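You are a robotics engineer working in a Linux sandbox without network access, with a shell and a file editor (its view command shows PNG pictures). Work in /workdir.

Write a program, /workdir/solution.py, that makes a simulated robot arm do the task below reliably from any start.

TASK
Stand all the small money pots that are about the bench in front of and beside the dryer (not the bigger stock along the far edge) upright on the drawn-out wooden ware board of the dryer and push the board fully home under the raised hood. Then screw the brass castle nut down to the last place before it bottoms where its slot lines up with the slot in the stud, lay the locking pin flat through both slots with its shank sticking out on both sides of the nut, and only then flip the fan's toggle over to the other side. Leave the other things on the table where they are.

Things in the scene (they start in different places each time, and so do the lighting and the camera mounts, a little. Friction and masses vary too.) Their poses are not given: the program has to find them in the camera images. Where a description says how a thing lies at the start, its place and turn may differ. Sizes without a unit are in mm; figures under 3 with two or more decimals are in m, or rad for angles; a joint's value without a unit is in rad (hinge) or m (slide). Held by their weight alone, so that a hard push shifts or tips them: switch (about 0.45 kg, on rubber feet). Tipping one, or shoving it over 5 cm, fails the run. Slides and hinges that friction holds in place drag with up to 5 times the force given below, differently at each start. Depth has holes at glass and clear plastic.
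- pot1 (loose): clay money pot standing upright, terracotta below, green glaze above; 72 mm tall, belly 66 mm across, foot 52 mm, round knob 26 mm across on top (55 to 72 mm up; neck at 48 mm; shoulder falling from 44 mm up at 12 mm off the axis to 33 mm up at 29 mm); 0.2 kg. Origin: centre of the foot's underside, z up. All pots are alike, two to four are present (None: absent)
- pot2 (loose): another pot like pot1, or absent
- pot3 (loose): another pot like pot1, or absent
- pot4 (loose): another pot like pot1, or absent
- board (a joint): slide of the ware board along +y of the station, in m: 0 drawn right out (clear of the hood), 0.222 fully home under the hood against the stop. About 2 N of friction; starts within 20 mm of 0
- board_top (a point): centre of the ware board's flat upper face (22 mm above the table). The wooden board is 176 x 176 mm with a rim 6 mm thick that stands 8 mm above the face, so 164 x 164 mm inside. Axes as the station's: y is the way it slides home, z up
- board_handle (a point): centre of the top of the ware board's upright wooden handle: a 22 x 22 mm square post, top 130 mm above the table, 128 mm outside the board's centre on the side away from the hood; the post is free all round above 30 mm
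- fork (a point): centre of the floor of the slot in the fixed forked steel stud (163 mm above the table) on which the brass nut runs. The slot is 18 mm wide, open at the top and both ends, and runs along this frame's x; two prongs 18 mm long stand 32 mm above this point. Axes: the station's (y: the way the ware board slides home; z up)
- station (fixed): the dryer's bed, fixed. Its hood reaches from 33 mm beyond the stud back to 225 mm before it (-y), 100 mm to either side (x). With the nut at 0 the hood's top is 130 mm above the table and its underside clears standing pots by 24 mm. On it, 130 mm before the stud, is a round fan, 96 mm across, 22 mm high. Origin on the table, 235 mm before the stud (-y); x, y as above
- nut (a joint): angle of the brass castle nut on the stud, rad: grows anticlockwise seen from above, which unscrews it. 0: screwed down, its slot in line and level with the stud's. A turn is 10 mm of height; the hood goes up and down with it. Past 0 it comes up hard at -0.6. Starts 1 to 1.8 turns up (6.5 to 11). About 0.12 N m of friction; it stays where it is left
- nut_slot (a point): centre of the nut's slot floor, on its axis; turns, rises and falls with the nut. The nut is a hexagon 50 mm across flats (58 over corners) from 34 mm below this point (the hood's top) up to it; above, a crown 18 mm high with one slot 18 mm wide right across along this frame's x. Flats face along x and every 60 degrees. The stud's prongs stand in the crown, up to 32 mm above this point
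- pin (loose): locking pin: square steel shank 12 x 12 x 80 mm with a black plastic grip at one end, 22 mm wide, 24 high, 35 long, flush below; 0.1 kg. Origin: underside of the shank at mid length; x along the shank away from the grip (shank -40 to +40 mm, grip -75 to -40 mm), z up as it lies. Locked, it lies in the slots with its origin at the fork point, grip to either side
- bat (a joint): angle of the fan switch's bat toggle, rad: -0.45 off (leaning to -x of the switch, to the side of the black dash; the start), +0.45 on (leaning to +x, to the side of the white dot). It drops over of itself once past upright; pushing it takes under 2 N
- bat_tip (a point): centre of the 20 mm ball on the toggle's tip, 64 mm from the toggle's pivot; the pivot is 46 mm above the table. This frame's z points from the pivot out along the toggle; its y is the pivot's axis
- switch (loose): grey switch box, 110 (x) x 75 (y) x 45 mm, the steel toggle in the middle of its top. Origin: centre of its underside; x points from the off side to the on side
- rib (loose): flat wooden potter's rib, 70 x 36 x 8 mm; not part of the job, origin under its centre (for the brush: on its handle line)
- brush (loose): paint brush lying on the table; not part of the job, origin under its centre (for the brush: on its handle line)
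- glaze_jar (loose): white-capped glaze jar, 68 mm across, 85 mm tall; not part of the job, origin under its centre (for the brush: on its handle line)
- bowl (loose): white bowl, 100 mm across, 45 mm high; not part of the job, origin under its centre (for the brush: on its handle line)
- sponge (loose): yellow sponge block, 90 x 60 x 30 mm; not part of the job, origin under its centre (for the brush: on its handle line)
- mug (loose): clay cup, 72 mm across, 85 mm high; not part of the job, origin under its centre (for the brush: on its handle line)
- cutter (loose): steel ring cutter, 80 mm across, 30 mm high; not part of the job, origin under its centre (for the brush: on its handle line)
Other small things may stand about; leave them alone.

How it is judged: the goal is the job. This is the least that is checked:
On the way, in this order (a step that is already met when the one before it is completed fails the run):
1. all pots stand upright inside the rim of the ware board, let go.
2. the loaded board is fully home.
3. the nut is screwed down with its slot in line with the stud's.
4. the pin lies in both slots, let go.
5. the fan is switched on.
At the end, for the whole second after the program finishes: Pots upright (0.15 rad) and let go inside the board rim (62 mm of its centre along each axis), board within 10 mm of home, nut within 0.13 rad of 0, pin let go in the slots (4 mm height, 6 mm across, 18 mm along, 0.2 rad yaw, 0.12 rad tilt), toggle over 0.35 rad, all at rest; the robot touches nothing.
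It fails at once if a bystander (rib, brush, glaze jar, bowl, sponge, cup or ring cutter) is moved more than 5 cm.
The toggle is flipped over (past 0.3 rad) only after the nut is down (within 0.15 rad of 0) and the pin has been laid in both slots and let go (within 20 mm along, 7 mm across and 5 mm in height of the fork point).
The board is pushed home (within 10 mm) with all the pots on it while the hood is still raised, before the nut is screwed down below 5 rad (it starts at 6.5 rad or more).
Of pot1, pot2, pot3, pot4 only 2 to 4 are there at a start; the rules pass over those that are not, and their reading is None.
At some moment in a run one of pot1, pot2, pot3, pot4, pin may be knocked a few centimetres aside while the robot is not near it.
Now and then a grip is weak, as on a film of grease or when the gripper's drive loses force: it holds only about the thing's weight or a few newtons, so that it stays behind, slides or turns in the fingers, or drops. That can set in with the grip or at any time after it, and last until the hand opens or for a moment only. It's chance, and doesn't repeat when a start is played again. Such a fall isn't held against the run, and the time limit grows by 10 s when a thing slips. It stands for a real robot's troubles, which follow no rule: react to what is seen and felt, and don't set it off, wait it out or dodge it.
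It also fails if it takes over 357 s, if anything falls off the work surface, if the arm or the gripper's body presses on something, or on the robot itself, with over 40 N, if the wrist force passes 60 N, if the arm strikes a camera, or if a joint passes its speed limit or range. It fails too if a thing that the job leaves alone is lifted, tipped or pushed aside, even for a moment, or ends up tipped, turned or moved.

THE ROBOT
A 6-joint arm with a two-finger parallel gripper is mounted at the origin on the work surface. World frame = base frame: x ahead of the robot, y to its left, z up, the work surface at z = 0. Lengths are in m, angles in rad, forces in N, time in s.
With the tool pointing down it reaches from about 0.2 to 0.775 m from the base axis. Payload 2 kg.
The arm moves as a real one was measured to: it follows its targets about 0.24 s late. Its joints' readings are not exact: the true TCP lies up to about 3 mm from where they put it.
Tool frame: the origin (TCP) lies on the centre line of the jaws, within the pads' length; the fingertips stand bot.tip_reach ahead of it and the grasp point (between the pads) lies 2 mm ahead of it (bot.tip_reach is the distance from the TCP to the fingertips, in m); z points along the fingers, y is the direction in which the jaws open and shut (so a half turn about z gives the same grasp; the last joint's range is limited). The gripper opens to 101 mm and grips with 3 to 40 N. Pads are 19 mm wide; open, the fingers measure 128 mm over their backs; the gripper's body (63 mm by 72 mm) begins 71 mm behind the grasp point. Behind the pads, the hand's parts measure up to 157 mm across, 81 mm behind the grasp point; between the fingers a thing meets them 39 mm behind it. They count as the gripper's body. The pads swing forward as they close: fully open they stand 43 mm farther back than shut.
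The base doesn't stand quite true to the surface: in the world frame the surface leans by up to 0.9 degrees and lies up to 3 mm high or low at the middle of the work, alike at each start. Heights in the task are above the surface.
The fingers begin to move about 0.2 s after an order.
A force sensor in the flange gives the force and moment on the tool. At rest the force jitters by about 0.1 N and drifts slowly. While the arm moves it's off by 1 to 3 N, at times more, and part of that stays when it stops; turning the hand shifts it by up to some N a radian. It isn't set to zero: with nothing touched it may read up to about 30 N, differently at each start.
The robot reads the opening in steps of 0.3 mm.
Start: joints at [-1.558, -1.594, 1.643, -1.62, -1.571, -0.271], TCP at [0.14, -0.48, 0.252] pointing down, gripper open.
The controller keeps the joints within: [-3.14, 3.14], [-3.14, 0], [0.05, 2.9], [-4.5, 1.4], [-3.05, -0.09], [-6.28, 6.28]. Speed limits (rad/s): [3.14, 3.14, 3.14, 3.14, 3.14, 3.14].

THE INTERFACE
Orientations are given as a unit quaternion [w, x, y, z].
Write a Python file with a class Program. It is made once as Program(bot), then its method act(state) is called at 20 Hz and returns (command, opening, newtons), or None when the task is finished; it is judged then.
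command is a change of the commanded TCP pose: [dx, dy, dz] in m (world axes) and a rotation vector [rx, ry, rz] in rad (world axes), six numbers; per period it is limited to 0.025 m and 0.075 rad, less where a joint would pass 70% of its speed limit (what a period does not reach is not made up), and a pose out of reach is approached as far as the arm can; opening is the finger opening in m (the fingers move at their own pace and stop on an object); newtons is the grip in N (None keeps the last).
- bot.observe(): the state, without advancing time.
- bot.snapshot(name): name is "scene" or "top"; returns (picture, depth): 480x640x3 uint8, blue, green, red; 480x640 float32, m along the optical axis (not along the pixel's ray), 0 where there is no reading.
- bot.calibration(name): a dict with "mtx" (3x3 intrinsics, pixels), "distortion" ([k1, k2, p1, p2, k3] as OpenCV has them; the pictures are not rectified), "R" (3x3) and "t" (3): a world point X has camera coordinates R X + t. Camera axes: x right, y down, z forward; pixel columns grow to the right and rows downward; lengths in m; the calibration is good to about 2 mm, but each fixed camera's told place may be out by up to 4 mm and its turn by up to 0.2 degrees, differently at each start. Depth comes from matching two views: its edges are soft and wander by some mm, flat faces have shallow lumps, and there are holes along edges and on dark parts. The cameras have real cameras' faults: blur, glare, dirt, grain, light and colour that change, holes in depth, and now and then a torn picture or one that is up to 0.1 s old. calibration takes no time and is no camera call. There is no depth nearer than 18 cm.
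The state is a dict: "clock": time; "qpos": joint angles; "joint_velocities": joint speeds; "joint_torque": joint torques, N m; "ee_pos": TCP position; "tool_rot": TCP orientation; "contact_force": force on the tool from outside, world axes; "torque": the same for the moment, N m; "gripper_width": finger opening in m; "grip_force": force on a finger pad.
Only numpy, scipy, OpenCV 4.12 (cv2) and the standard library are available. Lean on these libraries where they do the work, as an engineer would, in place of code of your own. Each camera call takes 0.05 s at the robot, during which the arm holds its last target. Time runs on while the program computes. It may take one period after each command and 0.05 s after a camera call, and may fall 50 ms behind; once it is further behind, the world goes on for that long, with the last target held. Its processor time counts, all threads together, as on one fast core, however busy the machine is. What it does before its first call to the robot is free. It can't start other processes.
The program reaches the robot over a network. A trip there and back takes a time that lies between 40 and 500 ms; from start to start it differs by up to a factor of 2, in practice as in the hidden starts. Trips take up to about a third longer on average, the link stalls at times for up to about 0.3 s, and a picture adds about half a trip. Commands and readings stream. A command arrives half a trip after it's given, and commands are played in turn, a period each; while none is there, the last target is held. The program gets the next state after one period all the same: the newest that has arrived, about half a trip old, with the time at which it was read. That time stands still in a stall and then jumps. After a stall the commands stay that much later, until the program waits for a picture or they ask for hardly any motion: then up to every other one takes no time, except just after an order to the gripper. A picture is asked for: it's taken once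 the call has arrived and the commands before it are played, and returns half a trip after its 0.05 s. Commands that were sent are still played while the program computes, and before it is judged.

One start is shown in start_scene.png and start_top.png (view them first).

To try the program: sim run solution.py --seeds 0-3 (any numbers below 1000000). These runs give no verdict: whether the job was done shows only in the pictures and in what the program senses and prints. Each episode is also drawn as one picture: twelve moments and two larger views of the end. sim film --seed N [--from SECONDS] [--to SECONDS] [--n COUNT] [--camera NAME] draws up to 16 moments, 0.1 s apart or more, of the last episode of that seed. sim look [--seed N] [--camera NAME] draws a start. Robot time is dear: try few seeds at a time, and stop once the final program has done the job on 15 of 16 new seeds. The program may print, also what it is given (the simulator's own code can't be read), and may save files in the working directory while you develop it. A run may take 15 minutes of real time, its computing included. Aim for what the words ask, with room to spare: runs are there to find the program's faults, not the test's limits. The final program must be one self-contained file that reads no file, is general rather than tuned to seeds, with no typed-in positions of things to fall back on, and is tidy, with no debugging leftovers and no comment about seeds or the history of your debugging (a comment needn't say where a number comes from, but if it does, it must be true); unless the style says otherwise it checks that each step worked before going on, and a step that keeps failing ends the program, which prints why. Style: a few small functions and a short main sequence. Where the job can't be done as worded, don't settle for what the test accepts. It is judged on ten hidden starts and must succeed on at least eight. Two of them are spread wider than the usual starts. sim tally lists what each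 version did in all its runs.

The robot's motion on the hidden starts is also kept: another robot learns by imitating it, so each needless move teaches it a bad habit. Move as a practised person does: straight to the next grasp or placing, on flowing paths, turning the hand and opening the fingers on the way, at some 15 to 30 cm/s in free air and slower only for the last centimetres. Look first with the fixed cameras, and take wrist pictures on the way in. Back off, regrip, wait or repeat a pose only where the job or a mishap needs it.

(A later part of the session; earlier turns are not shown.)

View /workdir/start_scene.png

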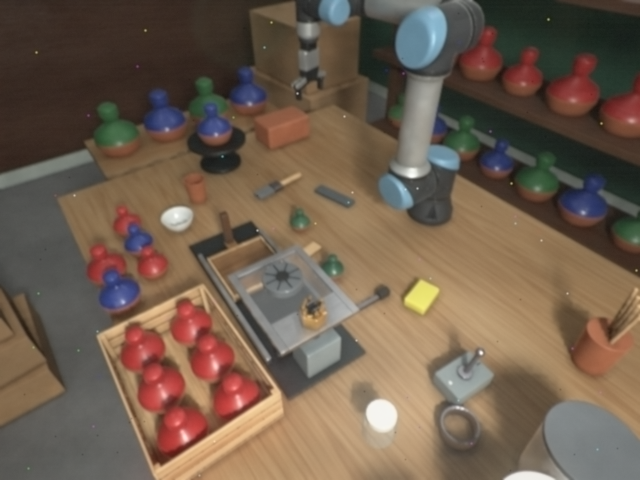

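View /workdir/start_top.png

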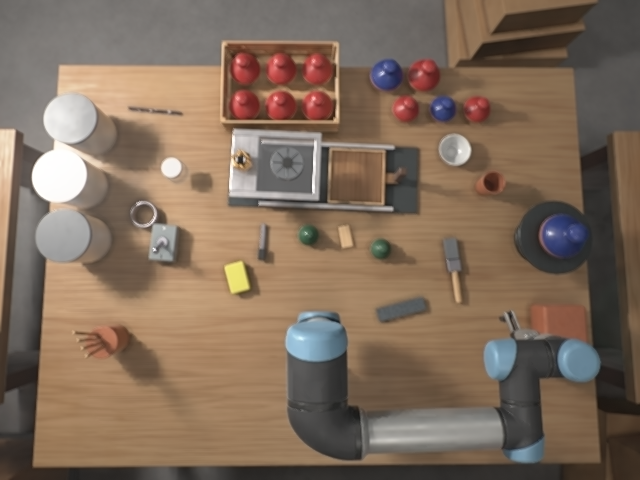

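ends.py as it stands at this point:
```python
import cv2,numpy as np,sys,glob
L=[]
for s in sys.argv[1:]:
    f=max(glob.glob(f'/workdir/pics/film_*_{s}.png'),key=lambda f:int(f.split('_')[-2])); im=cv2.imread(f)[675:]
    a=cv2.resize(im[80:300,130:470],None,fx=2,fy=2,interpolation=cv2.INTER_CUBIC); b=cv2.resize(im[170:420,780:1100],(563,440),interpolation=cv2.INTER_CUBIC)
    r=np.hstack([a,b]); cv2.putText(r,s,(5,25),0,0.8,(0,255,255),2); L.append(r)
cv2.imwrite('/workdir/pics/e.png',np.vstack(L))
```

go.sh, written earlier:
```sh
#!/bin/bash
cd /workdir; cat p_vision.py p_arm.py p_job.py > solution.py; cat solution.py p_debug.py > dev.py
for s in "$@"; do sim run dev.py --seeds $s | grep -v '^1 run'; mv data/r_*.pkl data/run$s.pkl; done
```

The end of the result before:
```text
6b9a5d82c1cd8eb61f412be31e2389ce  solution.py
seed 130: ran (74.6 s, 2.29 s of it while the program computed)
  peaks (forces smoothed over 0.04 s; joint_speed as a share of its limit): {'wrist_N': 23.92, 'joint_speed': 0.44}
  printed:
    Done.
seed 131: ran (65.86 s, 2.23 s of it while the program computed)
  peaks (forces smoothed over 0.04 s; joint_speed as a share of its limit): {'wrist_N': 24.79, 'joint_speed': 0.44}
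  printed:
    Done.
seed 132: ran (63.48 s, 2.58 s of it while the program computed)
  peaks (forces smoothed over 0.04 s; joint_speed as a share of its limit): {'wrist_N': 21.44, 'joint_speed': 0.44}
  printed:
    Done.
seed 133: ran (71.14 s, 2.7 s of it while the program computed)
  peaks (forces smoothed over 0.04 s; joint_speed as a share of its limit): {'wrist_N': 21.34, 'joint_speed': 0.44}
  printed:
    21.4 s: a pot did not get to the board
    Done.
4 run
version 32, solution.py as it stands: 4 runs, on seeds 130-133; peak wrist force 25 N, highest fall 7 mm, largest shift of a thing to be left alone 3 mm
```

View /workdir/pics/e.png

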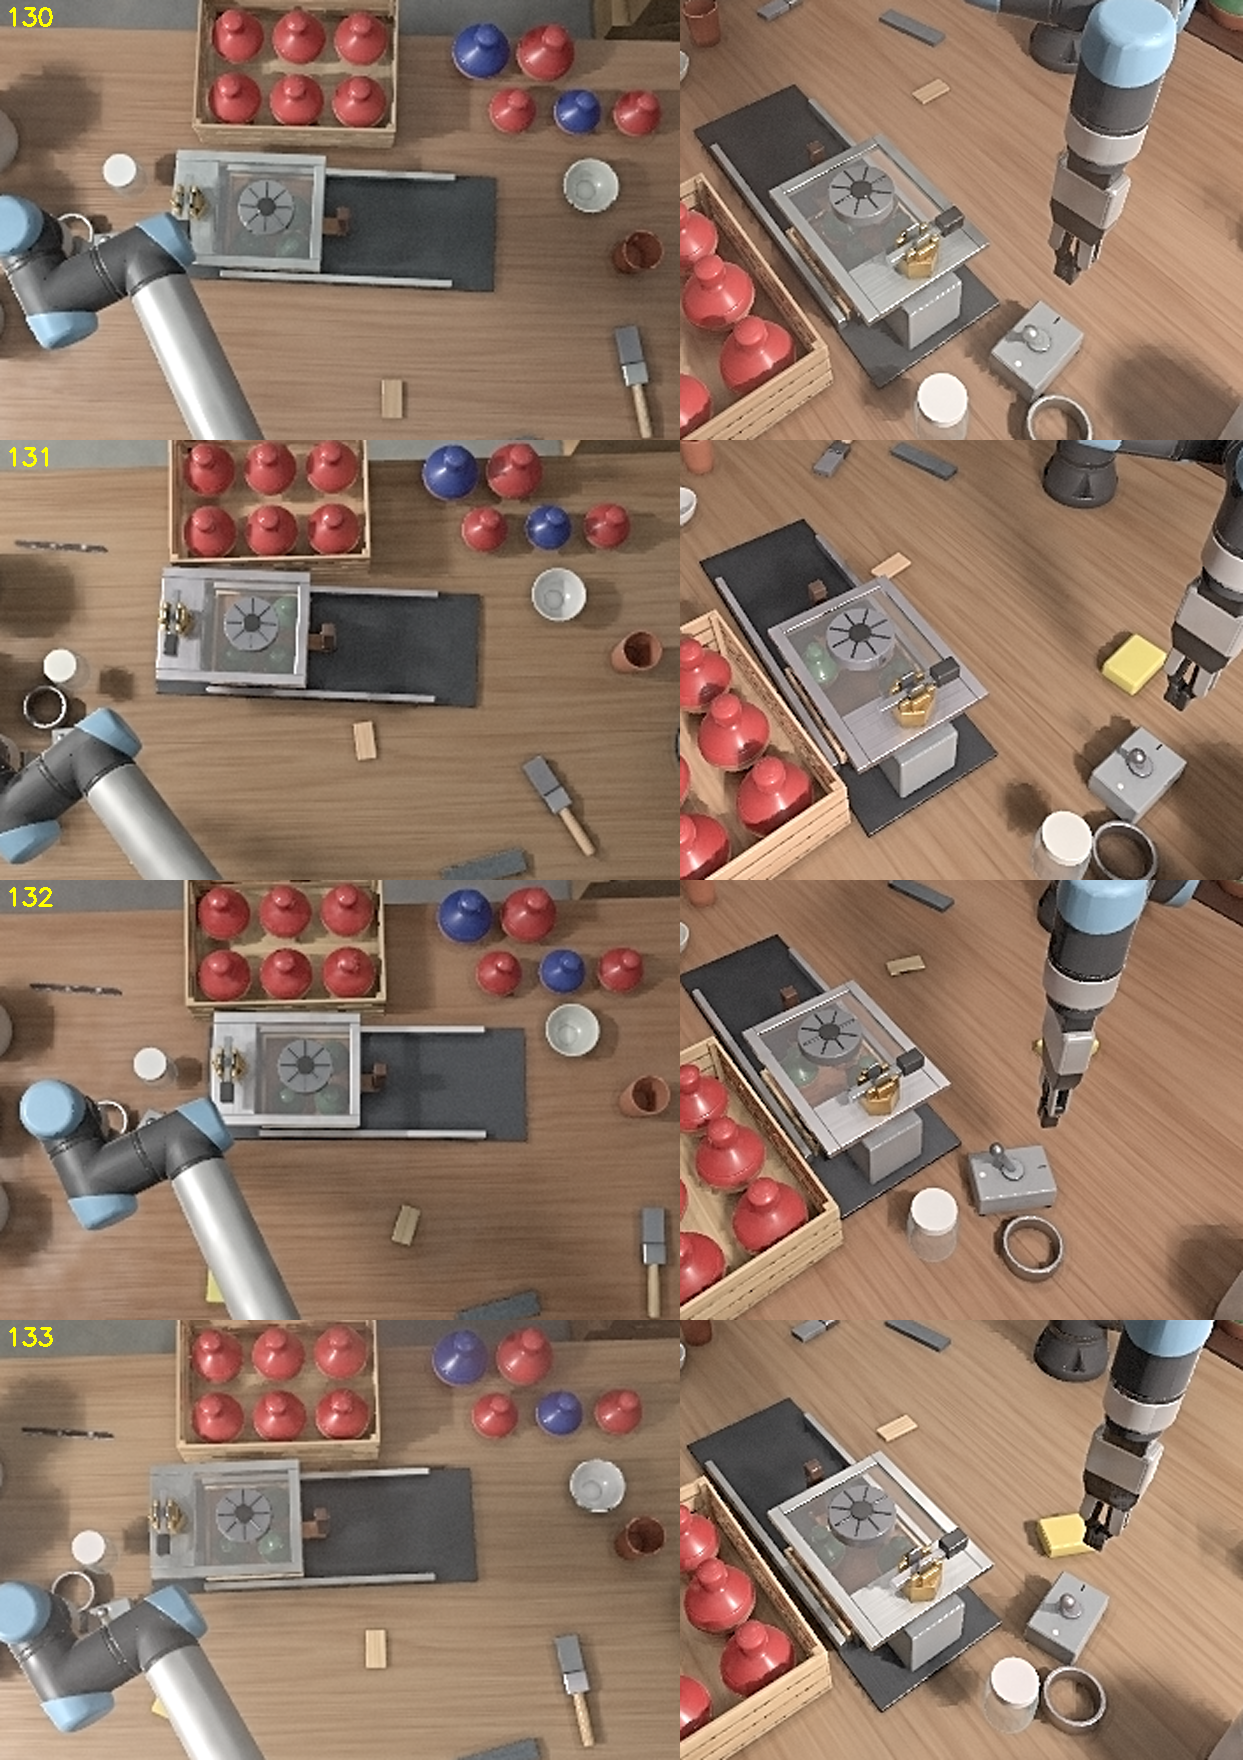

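```bash
cd /workdir && sim film --seed 133 --from 18 --to 25.5 --n 16; sim run solution.py --seeds 134-137 | grep -v drawn; sim tally | tail -1; python3 ends.py 134 135 136 137; cp $(ls -t pics/part_*_133.png | head -1) pics/a.png
```

View /workdir/pics/e.png

View /workdir/pics/a.png

```text
picture: /workdir/pics/part_19_133.png
seed 134: ran (65.23 s, 1.78 s of it while the program computed)
  peaks (forces smoothed over 0.04 s; joint_speed as a share of its limit): {'wrist_N': 20.31, 'joint_speed': 0.52}
  printed:
    Done.
seed 135: ran (63.44 s, 1.88 s of it while the program computed)
  peaks (forces smoothed over 0.04 s; joint_speed as a share of its limit): {'wrist_N': 30.36, 'joint_speed': 0.44}
  printed:
    Done.
seed 136: ran (59.0 s, 1.8 s of it while the program computed)
  peaks (forces smoothed over 0.04 s; joint_speed as a share of its limit): {'wrist_N': 21.02, 'joint_speed': 0.44}
  printed:
    Done.
seed 137: ran (73.81 s, 2.92 s of it while the program computed)
  peaks (forces smoothed over 0.04 s; joint_speed as a share of its limit): {'wrist_N': 41.08, 'joint_speed': 0.44}
  printed:
    Done.
4 run
version 32, solution.py as it stands: 8 runs, on seeds 130-137; peak wrist force 41 N, highest fall 7 mm, largest shift of a thing to be left alone 3 mm
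```

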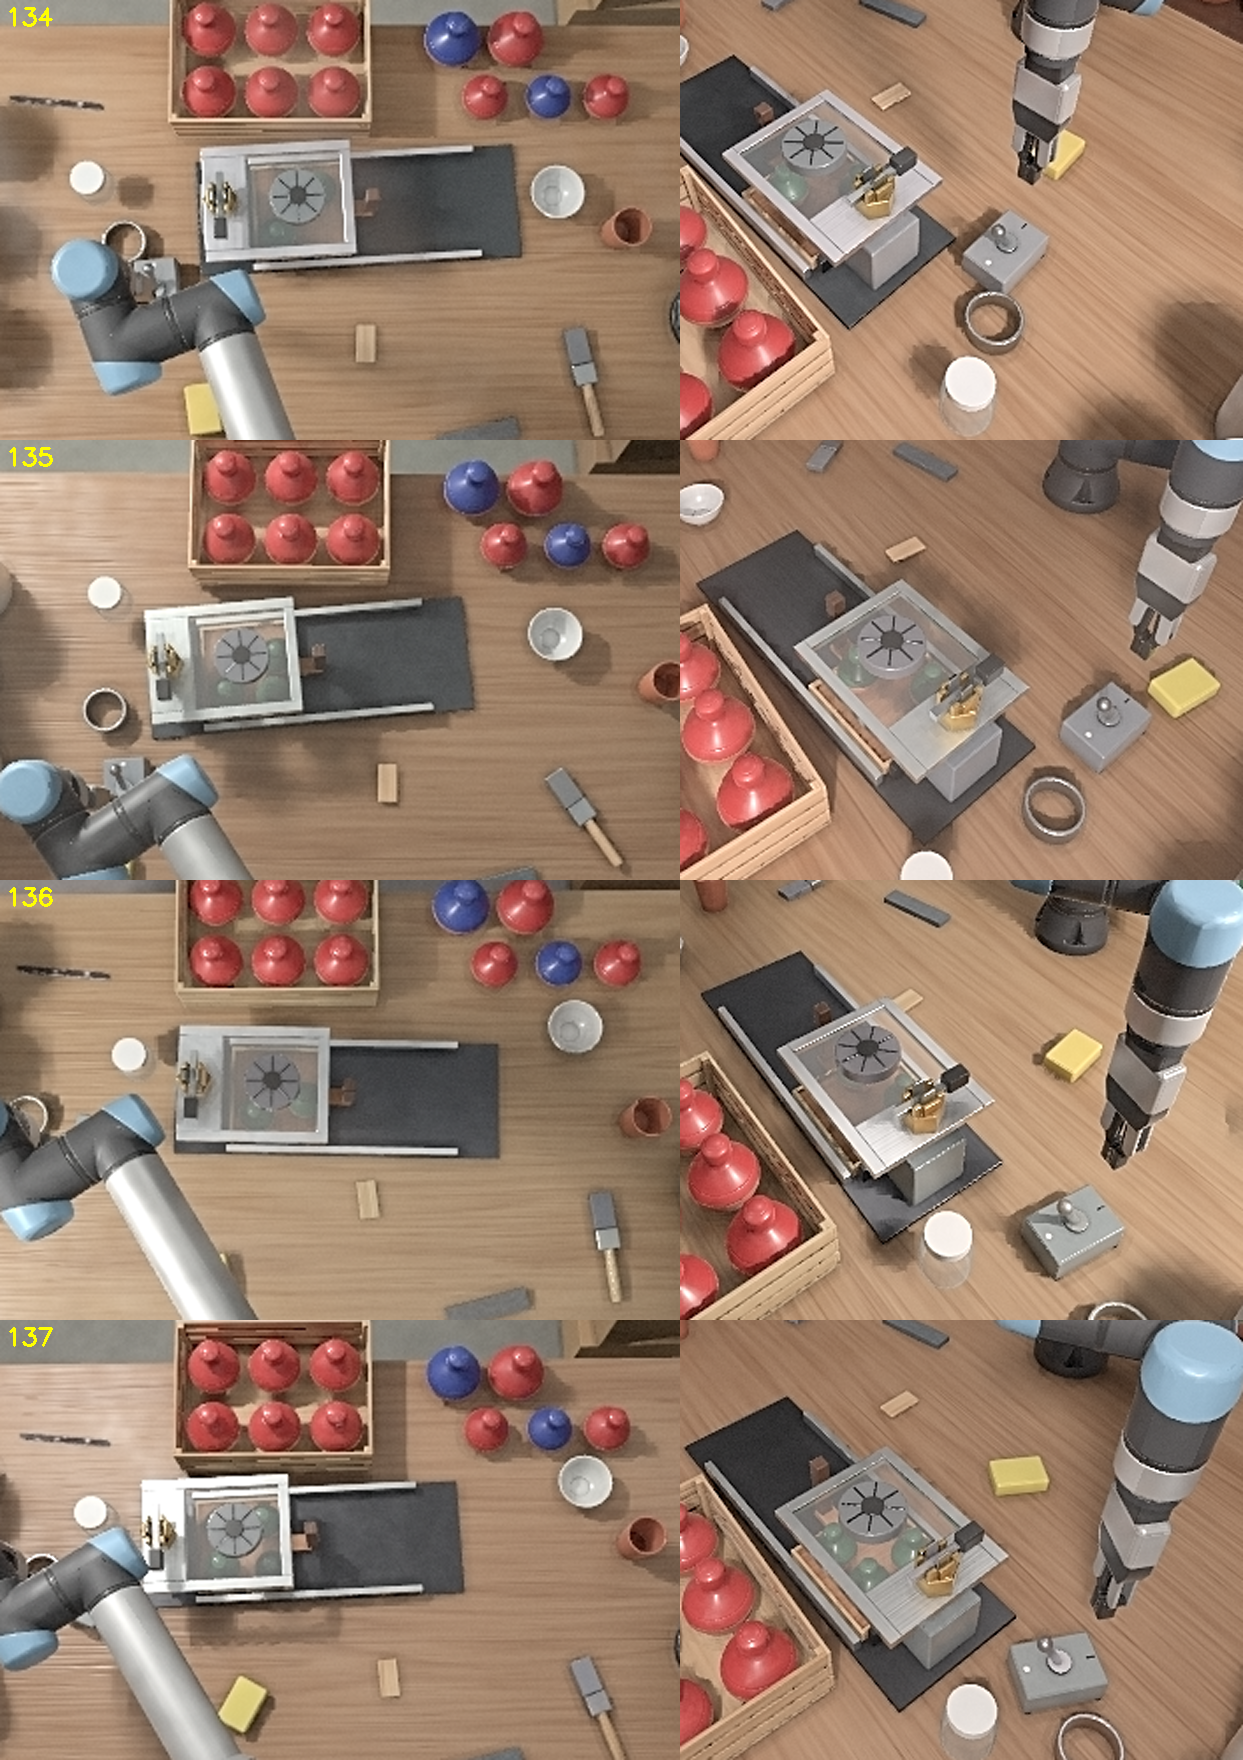

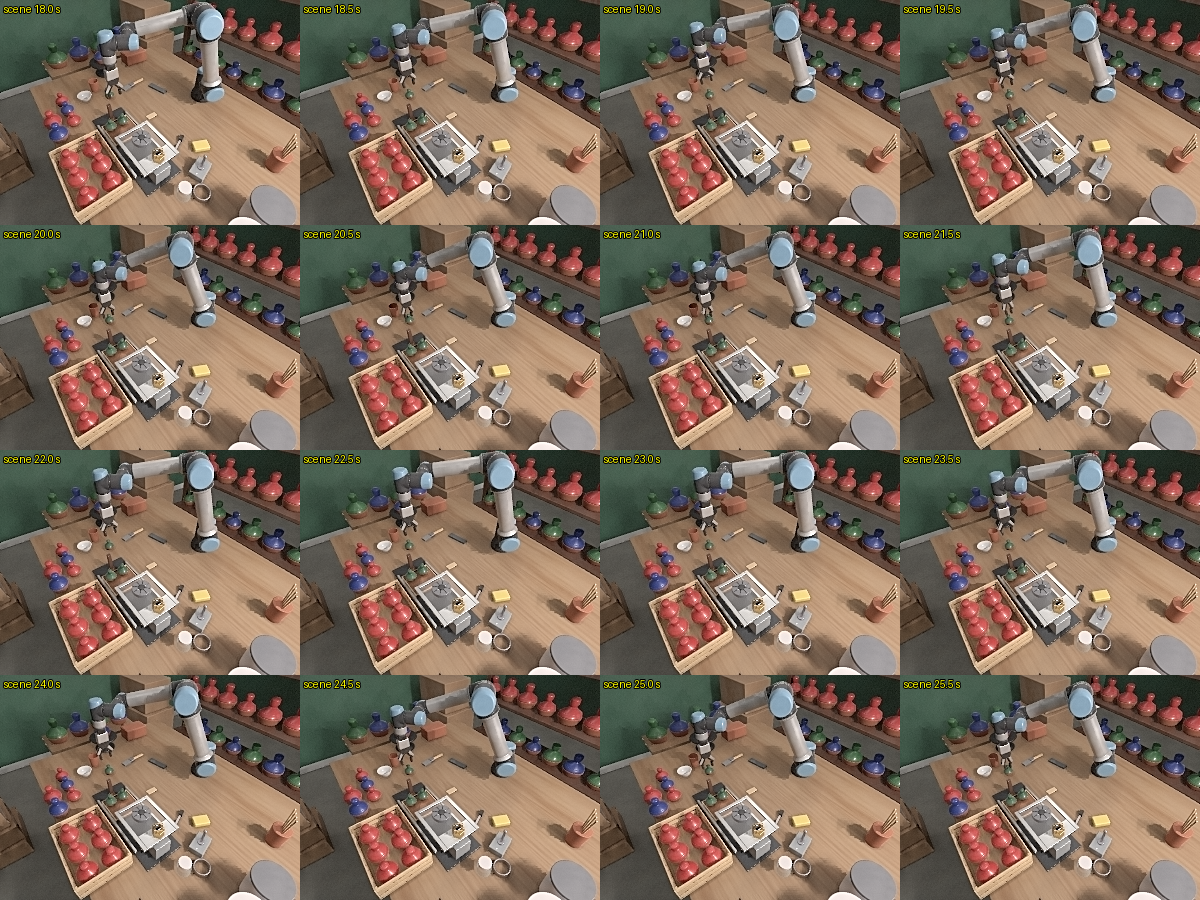

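```bash
cd /workdir && sim run solution.py --seeds 138-141 | grep -v drawn; sim tally | tail -1; python3 ends.py 138 139 140 141
```

View /workdir/pics/e.png

```text
seed 138: ran (103.23 s, 3.29 s of it while the program computed)
  peaks (forces smoothed over 0.04 s; joint_speed as a share of its limit): {'wrist_N': 24.06, 'joint_speed': 0.44}
  printed:
    59.3 s: the pin does not lie in the slots yet
    70.0 s: the pin does not lie in the slots yet
    82.3 s: the pin does not lie in the slots yet
    93.4 s: the pin does not lie in the slots yet
    Stopped: the pin cannot be found
seed 139: ran (84.46 s, 2.86 s of it while the program computed)
  peaks (forces smoothed over 0.04 s; joint_speed as a share of its limit): {'wrist_N': 25.62, 'joint_speed': 0.49}
  printed:
    Done.
seed 140: ran (71.05 s, 1.59 s of it while the program computed)
  peaks (forces smoothed over 0.04 s; joint_speed as a share of its limit): {'wrist_N': 24.81, 'joint_speed': 0.44}
  printed:
    Done.
seed 141: ran (72.19 s, 1.82 s of it while the program computed)
  peaks (forces smoothed over 0.04 s; joint_speed as a share of its limit): {'wrist_N': 24.94, 'joint_speed': 0.44}
  printed:
    Done.
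4 run
version 32, solution.py as it stands: 12 runs, on seeds 130-141; peak wrist force 41 N, highest fall 54 mm, largest shift of a thing to be left alone 3 mm
```

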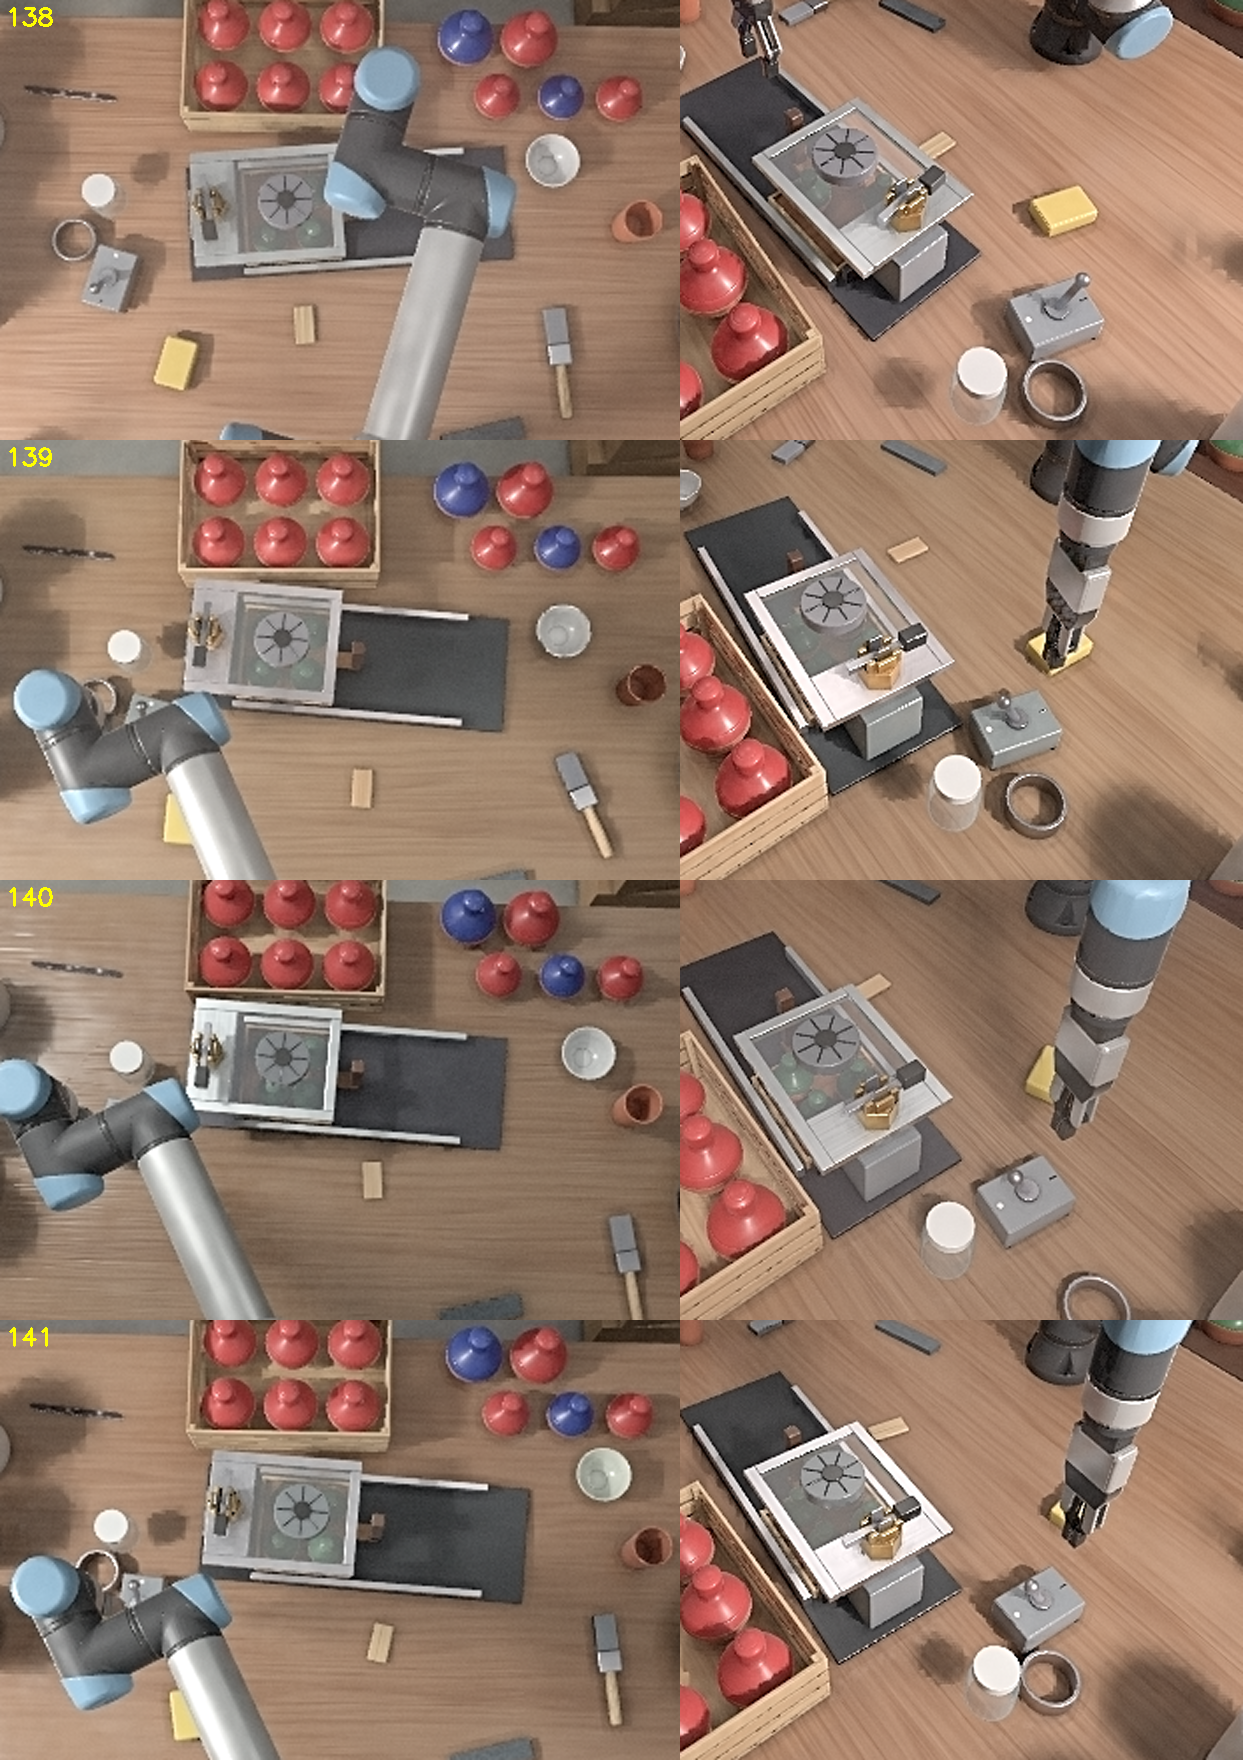

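```bash
cd /workdir && sim film --seed 138 --from 53 --to 68 --n 16; cp $(ls -t pics/part_*_138.png | head -1) pics/a.png; sim film --seed 138 --from 59.5 --to 94 --n 4; cp $(ls -t pics/part_*_138.png | head -1) pics/b.png; ./go.sh 138
```

View /workdir/pics/a.png

View /workdir/pics/b.png

```text
picture: /workdir/pics/part_20_138.png
picture: /workdir/pics/part_21_138.png
seed 138: ran (80.11 s, 3.17 s of it while the program computed)
  peaks (forces smoothed over 0.04 s; joint_speed as a share of its limit): {'wrist_N': 19.7, 'joint_speed': 0.44}
  printed:
    pots [0.7, 0.69, 0.53] [[-189.0, -15.0, 0.0], [-186.0, -116.0, 0.0], [-168.0, 80.0, 0.0]]
    see pin [(0.82, [0.399, 0.198, 6.109], 0.0), (0.48, [0.207, -0.174, 1.396], 0.0)]
    survey [0.6136 0.     0.0881] 0.0156 8.6 7.88 3
    spot 0.68 [ 0.7 -0.5]
    spot 0.59 [ 0.4 -0.6]
    spot 0.28 [-2.5 -1.5]
    pots [0.67, 0.67, 0.53] [[37.0, -42.0, 22.0], [-44.0, -43.0, 22.0], [-44.0, 43.0, 22.0]]
    centre 0.0216 12.4 [1.4 0.1 0. ]
    home -0.001 True 4.5 0.021597
    centre 0.051 6.8 [1.  0.3 0. ]
    stop -0.662 1.62 0.050393 0.050393
    axis [ 1.7 -0.5] 0.0008850377530645303
    centre 0.0498 1.4 [-0. -0.  0.]
    nut width 0.049454000000000005
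    hold 0.011 -0.055 0.045
    spot pin 0.68 0.69 [[-0.3, -0.5, 0.0], [-0.1, 0.6, 0.0]]
    hold 0.011 -0.055 0.045
    level 112 [0.00154295 0.00934053]
    59.6 s: the pin does not lie in the slots yet
    see pin [(0.7, [0.418, 0.22, 5.934], 0.0)]
    hold 0.0103 -0.046 0.045
    spot pin 0.7 0.67 [[-1.2, 0.2, 0.0], [-1.0, 0.9, 0.0]]
    hold 0.0103 -0.046 0.045
    level 89 [4.56390381e-05 9.18703353e-03]
    grip 86 [-0.      0.0007 -0.01  ]
    grip 118 [-0.0035 -0.0009 -0.0101]
    70.5 s: the pin does not lie in the slots yet
    grip 97 [-0.0015  0.0004 -0.0094]
    hold 0.011 -0.055 0.045
    spot pin 0.56 0.45 [[-1.0, -1.6, 0.0], [-8.3, 31.3, 0.0]]
    see pin []
    see pin []
    see pin []
    see pin []
    Stopped: the pin cannot be found
seed 138 drawn, picture: /workdir/pics/film_95_138.png
```

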